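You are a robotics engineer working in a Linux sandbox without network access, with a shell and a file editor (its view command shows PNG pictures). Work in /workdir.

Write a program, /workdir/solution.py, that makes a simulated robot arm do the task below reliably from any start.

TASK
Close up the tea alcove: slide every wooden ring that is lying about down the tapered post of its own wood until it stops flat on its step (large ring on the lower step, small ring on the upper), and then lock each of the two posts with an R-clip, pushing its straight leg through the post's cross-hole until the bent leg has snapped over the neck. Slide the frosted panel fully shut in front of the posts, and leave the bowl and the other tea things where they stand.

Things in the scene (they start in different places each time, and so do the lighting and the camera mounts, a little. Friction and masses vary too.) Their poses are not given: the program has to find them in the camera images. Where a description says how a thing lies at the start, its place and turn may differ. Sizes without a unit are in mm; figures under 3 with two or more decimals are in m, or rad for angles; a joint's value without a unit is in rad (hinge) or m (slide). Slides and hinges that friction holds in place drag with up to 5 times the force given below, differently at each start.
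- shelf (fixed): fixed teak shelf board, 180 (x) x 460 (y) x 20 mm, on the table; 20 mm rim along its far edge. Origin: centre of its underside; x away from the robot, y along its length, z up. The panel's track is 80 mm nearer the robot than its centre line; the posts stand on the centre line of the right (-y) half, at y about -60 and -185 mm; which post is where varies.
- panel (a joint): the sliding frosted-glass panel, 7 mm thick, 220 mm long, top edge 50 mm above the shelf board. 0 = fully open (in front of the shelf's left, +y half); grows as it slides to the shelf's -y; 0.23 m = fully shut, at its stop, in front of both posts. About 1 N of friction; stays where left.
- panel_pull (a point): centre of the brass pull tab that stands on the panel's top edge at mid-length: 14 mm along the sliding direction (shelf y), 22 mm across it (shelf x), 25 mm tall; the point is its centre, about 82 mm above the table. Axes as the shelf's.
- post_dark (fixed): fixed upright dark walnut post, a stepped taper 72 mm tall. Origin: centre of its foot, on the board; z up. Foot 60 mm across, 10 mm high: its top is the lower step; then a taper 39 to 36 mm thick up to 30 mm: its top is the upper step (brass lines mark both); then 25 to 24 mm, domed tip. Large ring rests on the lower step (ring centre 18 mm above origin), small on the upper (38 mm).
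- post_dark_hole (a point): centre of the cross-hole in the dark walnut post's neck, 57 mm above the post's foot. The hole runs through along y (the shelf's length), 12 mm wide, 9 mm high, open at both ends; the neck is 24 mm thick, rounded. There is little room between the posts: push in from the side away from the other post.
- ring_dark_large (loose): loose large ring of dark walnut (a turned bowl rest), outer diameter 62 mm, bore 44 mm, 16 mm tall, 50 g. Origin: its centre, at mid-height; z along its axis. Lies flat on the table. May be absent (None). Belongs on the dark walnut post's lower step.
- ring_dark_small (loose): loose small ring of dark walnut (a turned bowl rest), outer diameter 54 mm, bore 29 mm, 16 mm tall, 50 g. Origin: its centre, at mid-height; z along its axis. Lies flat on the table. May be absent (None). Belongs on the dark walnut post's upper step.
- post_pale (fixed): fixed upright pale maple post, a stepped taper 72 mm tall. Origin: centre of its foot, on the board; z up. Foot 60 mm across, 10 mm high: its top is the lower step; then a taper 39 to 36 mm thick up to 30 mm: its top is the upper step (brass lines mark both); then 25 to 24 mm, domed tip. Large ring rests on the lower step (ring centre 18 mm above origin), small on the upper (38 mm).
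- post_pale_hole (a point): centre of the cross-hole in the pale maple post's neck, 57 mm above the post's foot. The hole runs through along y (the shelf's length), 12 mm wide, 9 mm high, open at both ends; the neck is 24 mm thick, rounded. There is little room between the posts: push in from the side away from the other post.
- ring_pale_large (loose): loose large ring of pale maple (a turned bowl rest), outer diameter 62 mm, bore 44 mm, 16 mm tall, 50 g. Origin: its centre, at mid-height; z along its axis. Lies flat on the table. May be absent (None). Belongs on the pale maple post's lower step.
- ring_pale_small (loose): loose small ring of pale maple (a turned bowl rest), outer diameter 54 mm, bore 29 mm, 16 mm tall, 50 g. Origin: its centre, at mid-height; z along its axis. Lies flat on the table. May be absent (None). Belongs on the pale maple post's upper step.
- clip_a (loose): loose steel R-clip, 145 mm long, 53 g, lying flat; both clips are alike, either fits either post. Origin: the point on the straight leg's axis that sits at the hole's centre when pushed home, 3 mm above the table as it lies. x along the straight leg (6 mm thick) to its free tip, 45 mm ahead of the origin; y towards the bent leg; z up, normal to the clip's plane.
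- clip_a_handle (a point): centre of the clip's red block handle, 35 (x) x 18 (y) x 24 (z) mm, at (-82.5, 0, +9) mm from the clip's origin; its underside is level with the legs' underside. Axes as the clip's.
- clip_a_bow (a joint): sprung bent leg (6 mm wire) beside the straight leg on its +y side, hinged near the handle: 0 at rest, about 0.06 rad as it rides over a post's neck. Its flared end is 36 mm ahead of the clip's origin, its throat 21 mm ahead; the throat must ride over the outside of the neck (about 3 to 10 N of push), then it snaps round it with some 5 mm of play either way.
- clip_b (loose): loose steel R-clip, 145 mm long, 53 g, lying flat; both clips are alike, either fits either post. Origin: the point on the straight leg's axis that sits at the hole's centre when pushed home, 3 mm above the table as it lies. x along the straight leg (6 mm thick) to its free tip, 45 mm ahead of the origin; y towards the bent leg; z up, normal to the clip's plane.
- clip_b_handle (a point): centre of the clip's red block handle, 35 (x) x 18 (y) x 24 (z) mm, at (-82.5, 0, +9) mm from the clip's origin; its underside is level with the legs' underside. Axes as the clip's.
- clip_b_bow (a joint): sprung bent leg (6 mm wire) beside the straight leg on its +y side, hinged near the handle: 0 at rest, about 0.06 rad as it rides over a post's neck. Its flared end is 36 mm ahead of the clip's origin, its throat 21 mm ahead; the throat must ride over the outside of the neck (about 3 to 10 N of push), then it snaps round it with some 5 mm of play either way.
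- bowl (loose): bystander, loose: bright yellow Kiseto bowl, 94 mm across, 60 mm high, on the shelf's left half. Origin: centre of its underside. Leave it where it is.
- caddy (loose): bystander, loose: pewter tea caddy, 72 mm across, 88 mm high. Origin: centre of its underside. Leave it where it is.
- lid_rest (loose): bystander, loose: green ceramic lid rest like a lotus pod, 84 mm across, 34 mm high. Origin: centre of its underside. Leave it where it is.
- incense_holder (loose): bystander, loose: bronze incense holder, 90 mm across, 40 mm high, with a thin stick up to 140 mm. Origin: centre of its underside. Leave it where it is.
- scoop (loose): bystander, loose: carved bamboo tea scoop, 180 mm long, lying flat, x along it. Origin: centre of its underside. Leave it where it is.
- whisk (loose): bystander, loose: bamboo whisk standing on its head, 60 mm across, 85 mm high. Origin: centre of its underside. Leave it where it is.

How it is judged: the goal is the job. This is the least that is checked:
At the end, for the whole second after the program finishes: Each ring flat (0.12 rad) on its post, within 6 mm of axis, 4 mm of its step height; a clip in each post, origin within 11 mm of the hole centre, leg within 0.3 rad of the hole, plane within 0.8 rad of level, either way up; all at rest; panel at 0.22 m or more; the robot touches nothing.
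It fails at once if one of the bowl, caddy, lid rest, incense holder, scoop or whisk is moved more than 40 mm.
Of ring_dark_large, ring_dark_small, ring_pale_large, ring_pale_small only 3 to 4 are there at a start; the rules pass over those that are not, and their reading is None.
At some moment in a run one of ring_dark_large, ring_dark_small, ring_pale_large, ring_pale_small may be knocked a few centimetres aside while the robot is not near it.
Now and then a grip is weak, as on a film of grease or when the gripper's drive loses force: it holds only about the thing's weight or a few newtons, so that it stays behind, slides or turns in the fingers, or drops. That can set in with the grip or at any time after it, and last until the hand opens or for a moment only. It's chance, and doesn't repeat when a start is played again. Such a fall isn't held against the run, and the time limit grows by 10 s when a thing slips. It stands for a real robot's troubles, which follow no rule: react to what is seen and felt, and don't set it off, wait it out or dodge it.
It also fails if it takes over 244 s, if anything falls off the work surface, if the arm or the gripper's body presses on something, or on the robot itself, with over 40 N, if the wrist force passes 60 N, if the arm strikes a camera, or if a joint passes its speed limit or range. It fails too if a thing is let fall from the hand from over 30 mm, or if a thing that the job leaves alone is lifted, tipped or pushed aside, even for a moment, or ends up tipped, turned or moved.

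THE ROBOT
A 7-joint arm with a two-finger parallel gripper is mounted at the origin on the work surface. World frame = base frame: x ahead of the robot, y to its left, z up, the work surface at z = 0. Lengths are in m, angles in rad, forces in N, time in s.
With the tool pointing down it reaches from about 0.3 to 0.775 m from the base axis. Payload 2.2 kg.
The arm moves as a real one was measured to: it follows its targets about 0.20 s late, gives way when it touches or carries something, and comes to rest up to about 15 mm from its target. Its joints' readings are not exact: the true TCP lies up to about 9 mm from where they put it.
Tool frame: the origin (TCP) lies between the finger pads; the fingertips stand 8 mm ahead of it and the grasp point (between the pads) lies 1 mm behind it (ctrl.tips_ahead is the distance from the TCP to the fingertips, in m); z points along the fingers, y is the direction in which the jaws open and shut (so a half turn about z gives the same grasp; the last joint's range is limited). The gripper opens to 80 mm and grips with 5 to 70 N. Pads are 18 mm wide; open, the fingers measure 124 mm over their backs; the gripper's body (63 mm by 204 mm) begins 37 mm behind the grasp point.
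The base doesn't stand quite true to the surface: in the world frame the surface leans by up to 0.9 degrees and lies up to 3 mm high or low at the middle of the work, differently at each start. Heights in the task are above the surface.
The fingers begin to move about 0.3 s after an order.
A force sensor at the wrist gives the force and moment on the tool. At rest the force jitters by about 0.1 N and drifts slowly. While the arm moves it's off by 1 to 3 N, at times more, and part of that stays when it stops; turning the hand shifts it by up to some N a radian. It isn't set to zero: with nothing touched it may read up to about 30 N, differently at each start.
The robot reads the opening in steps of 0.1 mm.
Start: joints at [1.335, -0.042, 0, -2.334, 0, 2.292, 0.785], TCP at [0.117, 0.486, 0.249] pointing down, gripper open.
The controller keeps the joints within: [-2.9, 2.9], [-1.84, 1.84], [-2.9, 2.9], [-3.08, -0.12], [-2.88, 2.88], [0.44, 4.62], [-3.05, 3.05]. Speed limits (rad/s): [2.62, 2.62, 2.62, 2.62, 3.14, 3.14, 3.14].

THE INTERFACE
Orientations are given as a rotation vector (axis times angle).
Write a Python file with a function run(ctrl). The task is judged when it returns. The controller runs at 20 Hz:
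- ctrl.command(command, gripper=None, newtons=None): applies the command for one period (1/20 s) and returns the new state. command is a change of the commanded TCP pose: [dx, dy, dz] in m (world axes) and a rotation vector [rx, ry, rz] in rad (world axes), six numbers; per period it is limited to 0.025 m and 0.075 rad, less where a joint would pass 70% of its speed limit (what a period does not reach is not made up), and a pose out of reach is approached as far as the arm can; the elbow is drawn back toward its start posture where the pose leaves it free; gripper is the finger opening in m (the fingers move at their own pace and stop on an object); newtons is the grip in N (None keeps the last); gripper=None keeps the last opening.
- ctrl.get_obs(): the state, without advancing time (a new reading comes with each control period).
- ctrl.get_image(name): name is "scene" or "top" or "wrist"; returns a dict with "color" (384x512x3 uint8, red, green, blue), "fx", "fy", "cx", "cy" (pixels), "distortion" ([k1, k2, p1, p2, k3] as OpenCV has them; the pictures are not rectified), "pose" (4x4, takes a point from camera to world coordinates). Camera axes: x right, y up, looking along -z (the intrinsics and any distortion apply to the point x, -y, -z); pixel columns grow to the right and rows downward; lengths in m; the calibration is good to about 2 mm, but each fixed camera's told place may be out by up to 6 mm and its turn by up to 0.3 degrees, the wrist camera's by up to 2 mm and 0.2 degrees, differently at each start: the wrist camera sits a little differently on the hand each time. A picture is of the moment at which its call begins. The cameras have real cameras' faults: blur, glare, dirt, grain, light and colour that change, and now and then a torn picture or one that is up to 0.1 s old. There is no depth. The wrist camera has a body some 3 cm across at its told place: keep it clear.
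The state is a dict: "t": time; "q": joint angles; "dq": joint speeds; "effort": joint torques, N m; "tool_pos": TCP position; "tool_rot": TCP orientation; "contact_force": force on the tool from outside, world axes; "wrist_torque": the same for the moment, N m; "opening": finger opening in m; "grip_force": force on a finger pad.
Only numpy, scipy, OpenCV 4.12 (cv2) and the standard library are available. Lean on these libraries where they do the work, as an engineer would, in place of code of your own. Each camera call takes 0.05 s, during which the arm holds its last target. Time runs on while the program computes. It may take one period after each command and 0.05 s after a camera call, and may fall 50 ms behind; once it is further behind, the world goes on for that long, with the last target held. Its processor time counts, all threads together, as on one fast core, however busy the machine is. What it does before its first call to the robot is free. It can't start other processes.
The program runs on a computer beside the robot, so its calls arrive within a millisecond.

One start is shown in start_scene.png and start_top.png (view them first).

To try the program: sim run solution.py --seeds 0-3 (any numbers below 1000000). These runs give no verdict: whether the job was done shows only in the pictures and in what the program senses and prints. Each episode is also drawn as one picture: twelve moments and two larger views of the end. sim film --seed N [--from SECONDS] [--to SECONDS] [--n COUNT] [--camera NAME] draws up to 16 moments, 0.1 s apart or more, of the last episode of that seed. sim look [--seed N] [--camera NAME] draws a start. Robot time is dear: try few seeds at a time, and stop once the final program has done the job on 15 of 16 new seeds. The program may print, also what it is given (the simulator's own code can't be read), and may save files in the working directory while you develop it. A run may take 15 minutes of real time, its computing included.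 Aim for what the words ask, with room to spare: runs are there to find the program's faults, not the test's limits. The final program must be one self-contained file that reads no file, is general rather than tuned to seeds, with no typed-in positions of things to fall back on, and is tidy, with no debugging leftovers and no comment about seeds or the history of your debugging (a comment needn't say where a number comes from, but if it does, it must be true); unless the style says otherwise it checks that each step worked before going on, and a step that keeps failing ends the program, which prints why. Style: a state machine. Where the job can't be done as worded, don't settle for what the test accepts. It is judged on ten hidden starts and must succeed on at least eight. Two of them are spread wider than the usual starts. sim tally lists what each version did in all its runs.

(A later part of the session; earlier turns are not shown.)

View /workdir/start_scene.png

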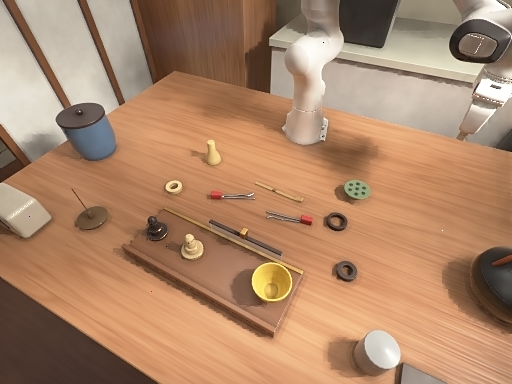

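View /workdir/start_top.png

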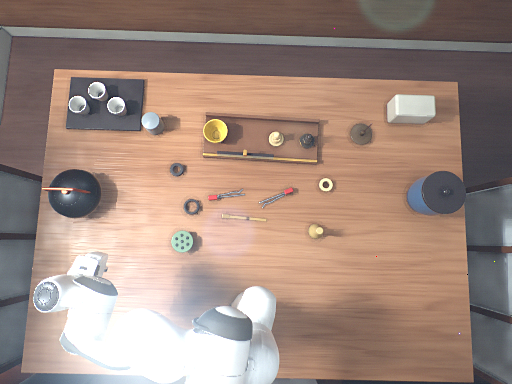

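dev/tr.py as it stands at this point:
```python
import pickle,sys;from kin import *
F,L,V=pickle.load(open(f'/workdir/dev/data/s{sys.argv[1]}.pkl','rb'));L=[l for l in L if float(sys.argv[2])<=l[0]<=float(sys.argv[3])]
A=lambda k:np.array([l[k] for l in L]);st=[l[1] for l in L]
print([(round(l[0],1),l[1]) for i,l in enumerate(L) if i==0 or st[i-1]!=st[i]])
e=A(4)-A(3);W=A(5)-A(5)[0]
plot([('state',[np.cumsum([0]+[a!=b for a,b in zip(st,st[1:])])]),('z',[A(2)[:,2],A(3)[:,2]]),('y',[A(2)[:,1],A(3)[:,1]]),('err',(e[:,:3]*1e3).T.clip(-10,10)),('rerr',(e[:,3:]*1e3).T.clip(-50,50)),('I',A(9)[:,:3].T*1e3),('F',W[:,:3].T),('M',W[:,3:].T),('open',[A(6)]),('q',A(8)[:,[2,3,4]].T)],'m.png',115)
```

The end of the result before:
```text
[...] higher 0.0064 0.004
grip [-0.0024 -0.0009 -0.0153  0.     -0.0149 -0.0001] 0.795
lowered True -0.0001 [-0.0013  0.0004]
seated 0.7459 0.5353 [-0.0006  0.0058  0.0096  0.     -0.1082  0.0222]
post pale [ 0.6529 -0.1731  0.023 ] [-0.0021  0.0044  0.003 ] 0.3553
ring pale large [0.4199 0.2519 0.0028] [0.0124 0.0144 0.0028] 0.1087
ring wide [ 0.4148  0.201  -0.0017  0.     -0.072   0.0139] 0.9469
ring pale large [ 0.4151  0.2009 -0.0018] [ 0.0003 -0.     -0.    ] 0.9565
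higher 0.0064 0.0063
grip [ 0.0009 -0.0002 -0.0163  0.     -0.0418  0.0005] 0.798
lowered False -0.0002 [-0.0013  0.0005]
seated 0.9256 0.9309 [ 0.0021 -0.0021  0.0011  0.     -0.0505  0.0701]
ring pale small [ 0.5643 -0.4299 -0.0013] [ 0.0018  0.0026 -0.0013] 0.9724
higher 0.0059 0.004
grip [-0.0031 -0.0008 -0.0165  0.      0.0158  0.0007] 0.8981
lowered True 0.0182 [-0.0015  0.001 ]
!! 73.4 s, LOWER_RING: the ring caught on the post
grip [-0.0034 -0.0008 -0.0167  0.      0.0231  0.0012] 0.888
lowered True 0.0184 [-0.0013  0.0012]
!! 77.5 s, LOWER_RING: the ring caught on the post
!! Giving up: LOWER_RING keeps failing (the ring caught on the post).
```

```bash
cd /workdir/dev; python3 fits.py 102 0 90 'MEASURE|CHECK|CARRY'; cp ../m.png ../m1.png; python3 fits.py 103 40 80  'MEASURE|CHECK|CARRY'; cp ../m.png ../m2.png; python3 tr.py 103 70 78; cat fits.py t4.py
```

View /workdir/m1.png

View /workdir/m2.png

View /workdir/m.png

```text
[(70.0, 'CARRY_RING'), (70.5, 'LOWER_RING'), (73.4, 'CARRY_RING'), (74.5, 'LOWER_RING')]
import pickle,sys;from show import *
F,L,V=pickle.load(open(f'/workdir/dev/data/s{sys.argv[1]}.pkl','rb'));t0,t1=(float(sys.argv[2]),float(sys.argv[3])) if len(sys.argv)>3 else(0,999)
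pat=sys.argv[4] if len(sys.argv)>4 else ''
O=[]
for i,v in enumerate(V):
    if t0<=v['t']<=t1 and v['state']!='SURVEY' and pat in v['state']:
        im=v['color'].copy();qs=[]
        for k,(j,px,q,st,t) in enumerate([f for f in F if f[0]==i]):
            for p in px.clip(-999,999):cv2.circle(im,(int(round(p[0]*16)),int(round(p[1]*16))),10,[(0,255,0),(0,255,255),(255,0,255),(0,0,255)][k%4],-1,cv2.LINE_AA,4)
            qs.append(round(float(q),2))
        cv2.putText(im,f"{v['t']:.1f} {v['state']} {qs}",(3,16),0,.6,(255,255,255),2);O.append(im)
if len(O)>12:O=[cv2.resize(o,None,fx=.62,fy=.62,interpolation=cv2.INTER_AREA) for o in O]
grid(O,5 if len(O)>12 else 3)
from t1 import *
np.set_printoptions(precision=4,legacy='1.25')
def rv(v):
    w=View.__new__(View);m=v['matrix']
    im=dict(color=v['color'],fx=m[0,0],fy=m[1,1],cx=m[0,2],cy=m[1,2],distortion=np.zeros(5),pose=np.eye(4))
    w.__init__(Fake([im]*3),v['name']);w.eye=v['eye'];w.lens=v['lens'];return w
def at(s,t,C={}):
    if s not in C:C[s]=pickle.load(open(f'data/s{s}.pkl','rb'))
    return rv(min(C[s][2],key=lambda v:abs(v['t']-t)))
if __name__=='__main__':
  O=[]
  for c in [(.7,.7,0),(.25,1,.45),(0,1,.5),(0,1,0),(.2,1.5,.3)]:
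    CONTRAST['dark']=c;print(c)
    for t,size,p in [(29,'large',(.546,-.281)),(33.4,'large',(.546,-.281)),(49.7,'small',(.535,.429)),(54,'small',(.531,.428)),(59.6,'small',(.5315,.43)),(59.6,'large',(.5315,.43))]:
        v=at(1,t);sh=ring_shape('dark',size);b=best_pose(v,sh,around(pose_of([*p,0]),x=spread(.01,.001),y=spread(.01,.001)))
        f,q=fit(v,sh,b,[.004,.004,.008,0,0,0],(6,4,2));print('  ',t,f[:3],round(q,2),round(v.grain,3))
        if c==(.25,1,.45):O.append(overlay(v,sh,f,3,80))
  for t,p in[(74.2,[0.4622,-0.121,0.012,-1.6625,0,0]),(91.1,[0.4581,0.0978,0.012,-0.5005,0,0])]:
    v=at(1,t);b=best_pose(v,CLIP,around(np.array(p),x=spread(.006,.002),y=spread(.006,.002)));f,q=fit(v,CLIP,b,[.004,.004,.008,.05,.01,.01],(6,4,2));print(f,q);O.append(overlay(v,CLIP,f,2,130))
  for t in(78.2,79.9,85.3,96.8,98.2,105):
    v=at(1,t);v.valid[5:-5,5:-5]=1
    for s in(-1,1):v.hide(finger_points(.017,s))
    b=best_pose(v,CLIP,around(pose_of([-.006,0,-.007]),x=spread(.006,.001),y=spread(.003,.001),z=spread(.004,.002)));f,q=fit(v,CLIP,b,[.004,.002,.002,.003,.03,.003]);print(f,q,place(f,CLIP.tip))
  O.append(overlay(v,CLIP,f,1,240))
  grid(O,3)
Traceback (most recent call last):
  File "/workdir/dev/fits.py", line 13, in <module>
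    grid(O,5 if len(O)>12 else 3)
    ~~~~^^^^^^^^^^^^^^^^^^^^^^^^^
  File "/workdir/dev/show.py", line 5, in grid
    h=max(i.shape[0] for i in ims);w=max(i.shape[1] for i in ims)
ValueError: max() iterable argument is empty
Traceback (most recent call last):
  File "/workdir/dev/fits.py", line 13, in <module>
    grid(O,5 if len(O)>12 else 3)
    ~~~~^^^^^^^^^^^^^^^^^^^^^^^^^
  File "/workdir/dev/show.py", line 5, in grid
    h=max(i.shape[0] for i in ims);w=max(i.shape[1] for i in ims)
ValueError: max() iterable argument is empty
```

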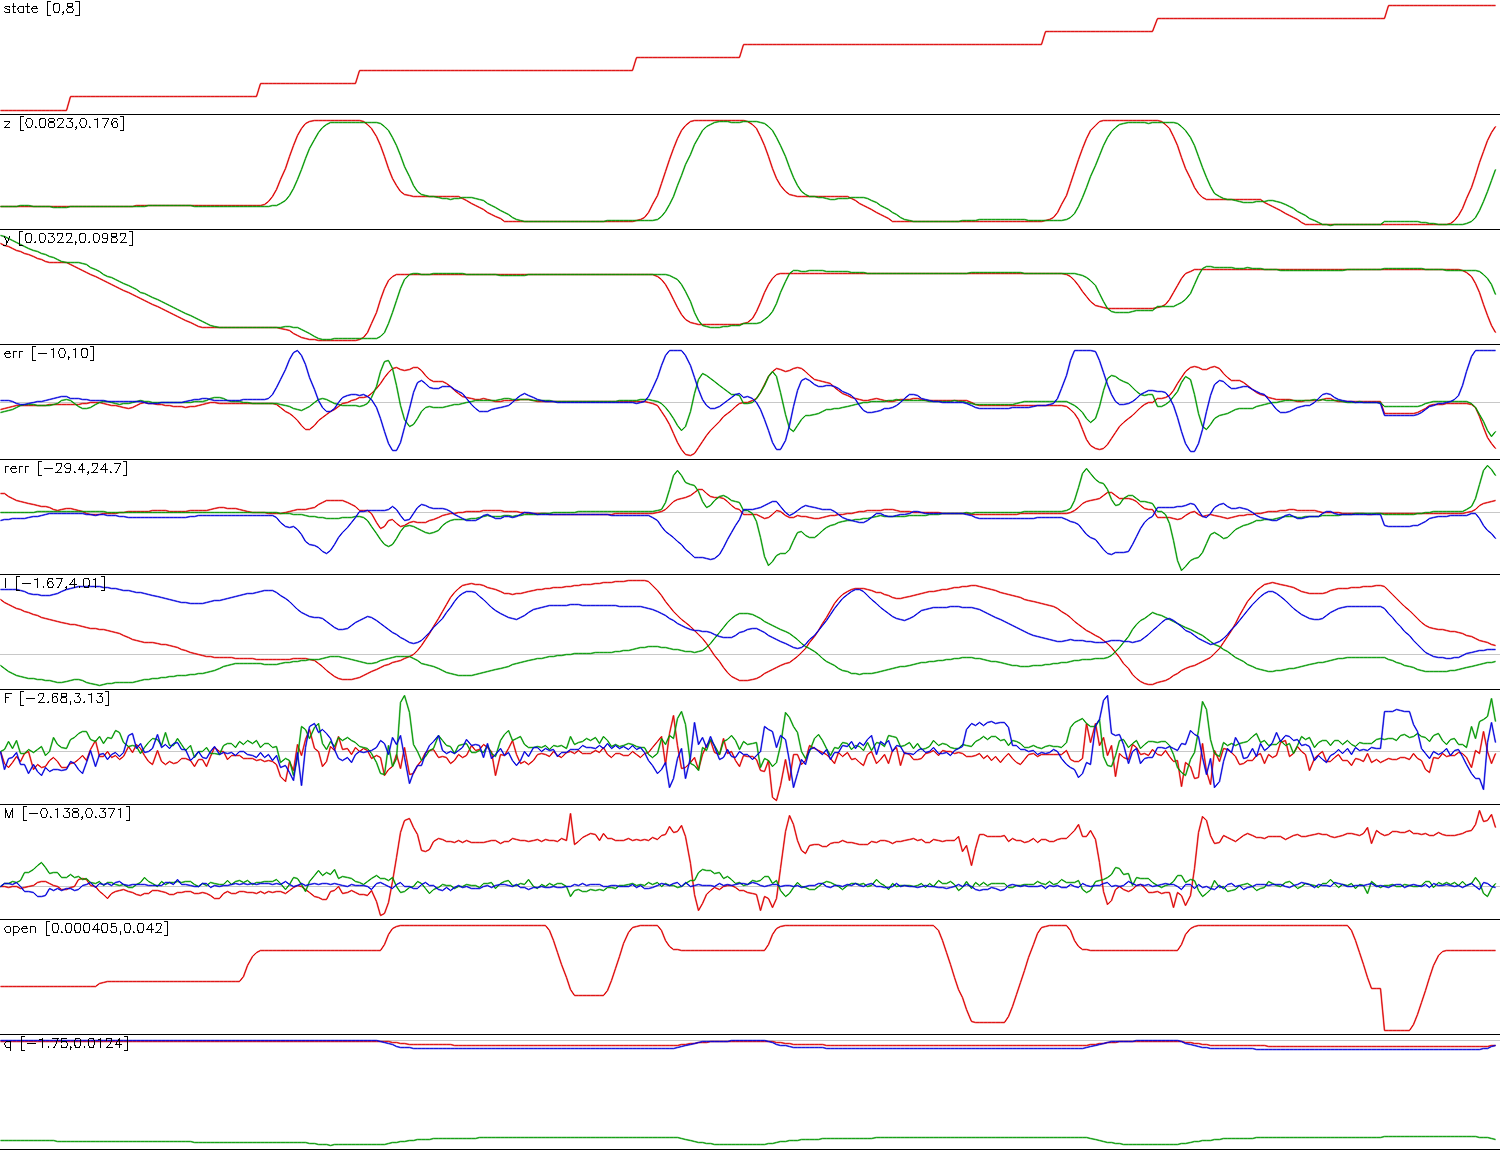

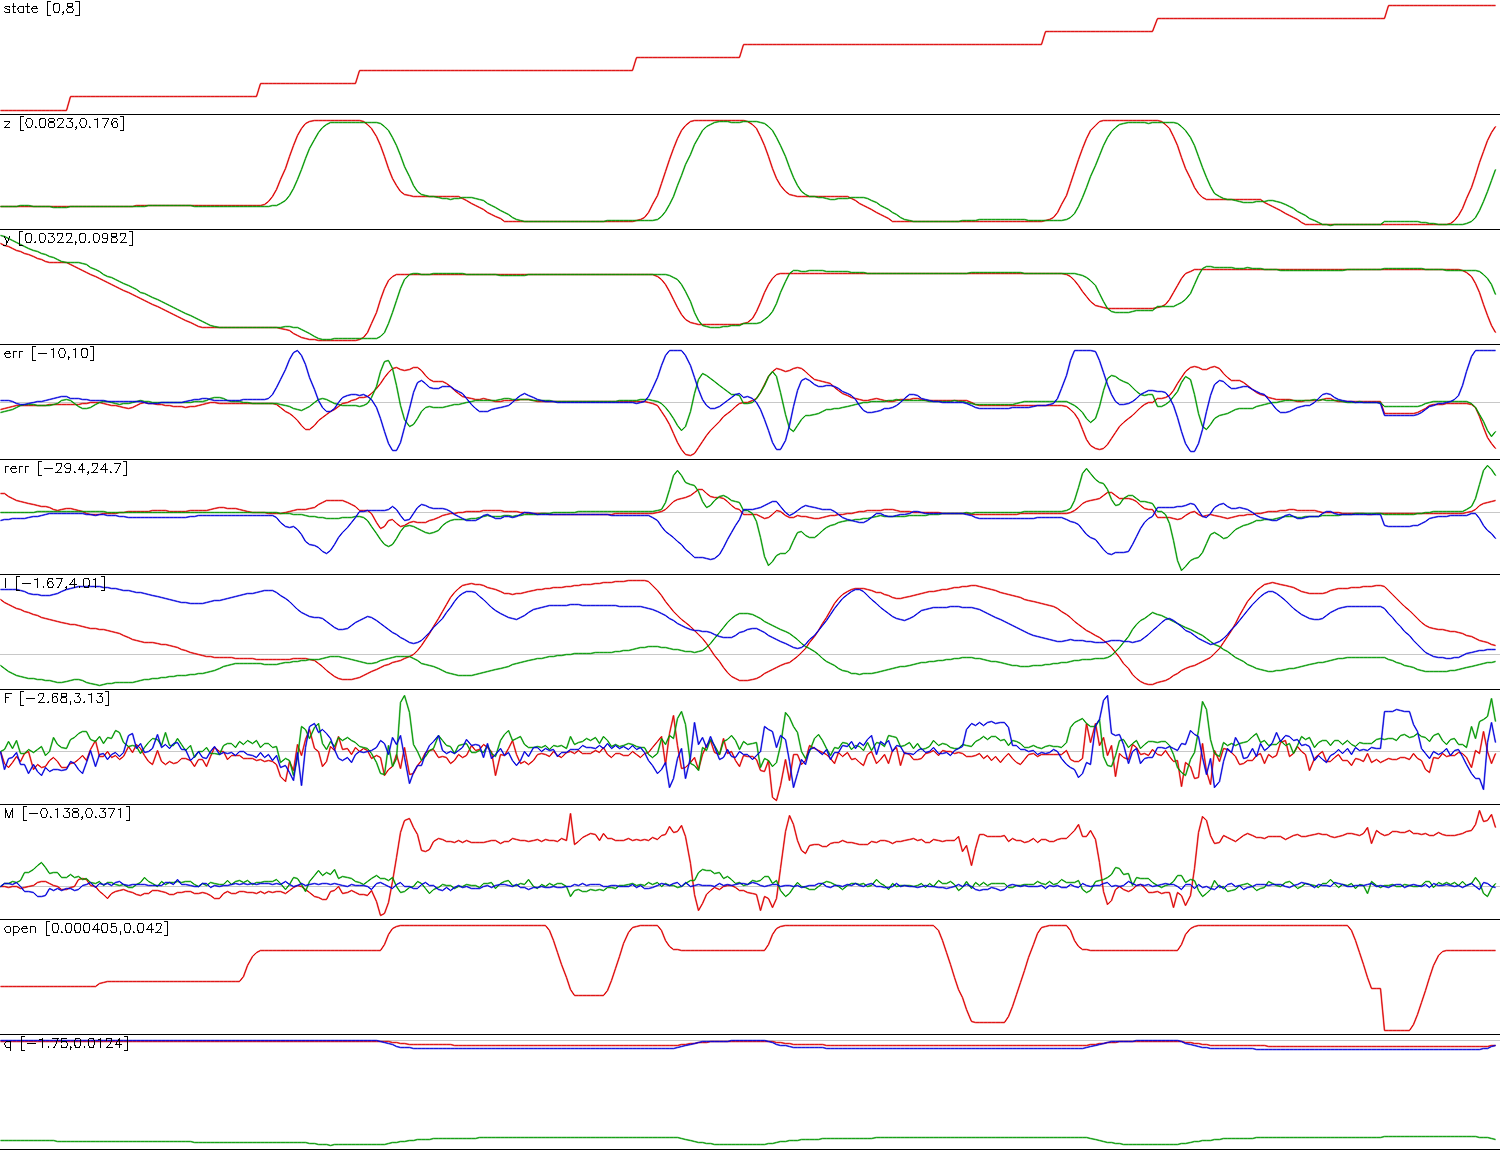

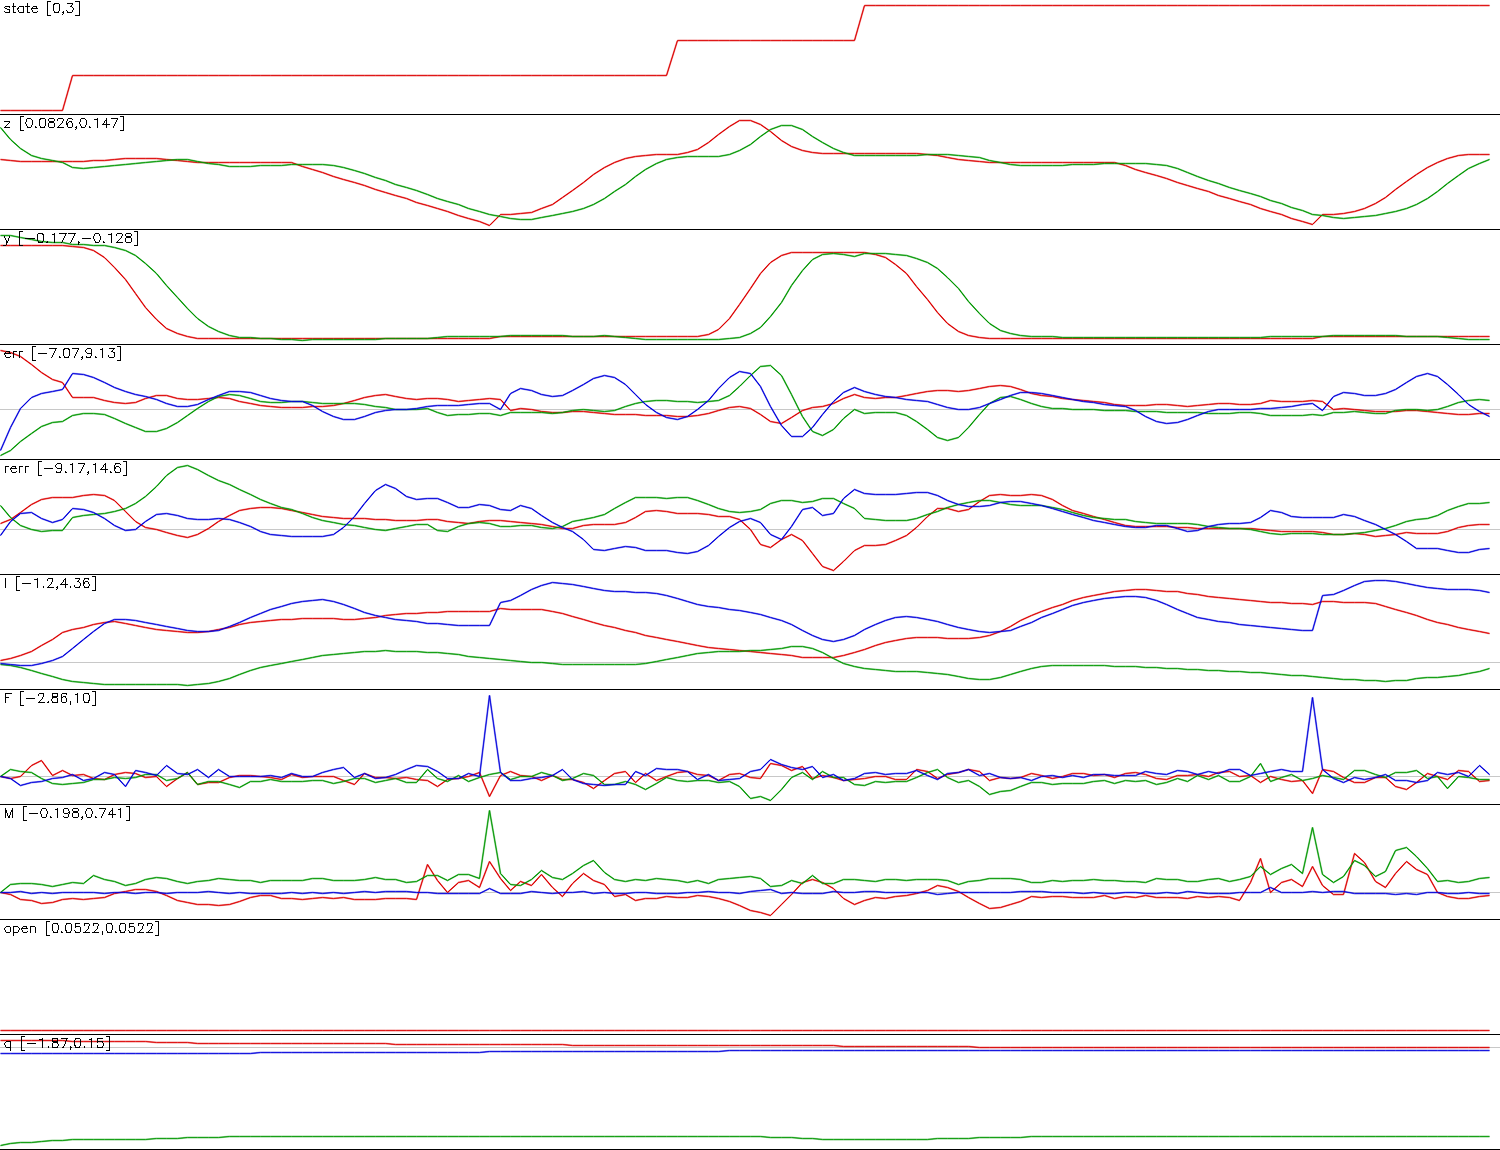

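```bash
cd /workdir/dev; sed -i "s/and pat in v\['state'\]/and __import__('re').search(pat,v['state'])/" fits.py; python3 fits.py 102 0 90 'MEASURE|CHECK|CARRY'; grep -h "^seated" data/s*.txt | awk '{print $2}' | sort | tr '\n' ' '; ls data/*.pkl
```

View /workdir/m.png

```text
0.3459 0.3587 0.374 0.4129 0.4935 0.5533 0.5644 0.577 0.626 0.6491 0.6768 0.6883 0.6892 0.7064 0.7094 0.7097 0.7398 0.7417 0.7459 0.7544 0.7546 0.7633 0.7805 0.7812 0.7898 0.8038 0.8081 0.8123 0.8351 0.8437 0.8489 0.8492 0.8514 0.8614 0.8701 0.8729 0.8743 0.8813 0.8835 0.895 0.8978 0.8993 0.9014 0.9059 0.9256 0.9464 data/fit.pkl
data/probe2.pkl
data/probe_0.pkl
data/rep_25435.pkl
data/rep_25894.pkl
data/s0.pkl
data/s1.pkl
data/s102.pkl
data/s103.pkl
data/s11.pkl
data/s13.pkl
data/s17.pkl
data/s19.pkl
data/s20.pkl
data/s30.pkl
data/s31.pkl
data/s32.pkl
data/s5.pkl
data/s8.pkl
data/still_0.pkl
data/still_1.pkl
data/still_10.pkl
data/still_11.pkl
data/still_12.pkl
data/still_13.pkl
data/still_14.pkl
data/still_15.pkl
data/still_16.pkl
data/still_17.pkl
data/still_18.pkl
data/still_19.pkl
data/still_2.pkl
data/still_20.pkl
data/still_21.pkl
data/still_22.pkl
data/still_23.pkl
data/still_3.pkl
data/still_4.pkl
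data/still_5.pkl
data/still_6.pkl
data/still_7.pkl
data/still_8.pkl
data/still_9.pkl
data/survey_25087.pkl
data/survey_25186.pkl
data/survey_25396.pkl
data/survey_25435.pkl
data/survey_25702.pkl
data/survey_25894.pkl
data/survey_27119.pkl
data/survey_27205.pkl
```

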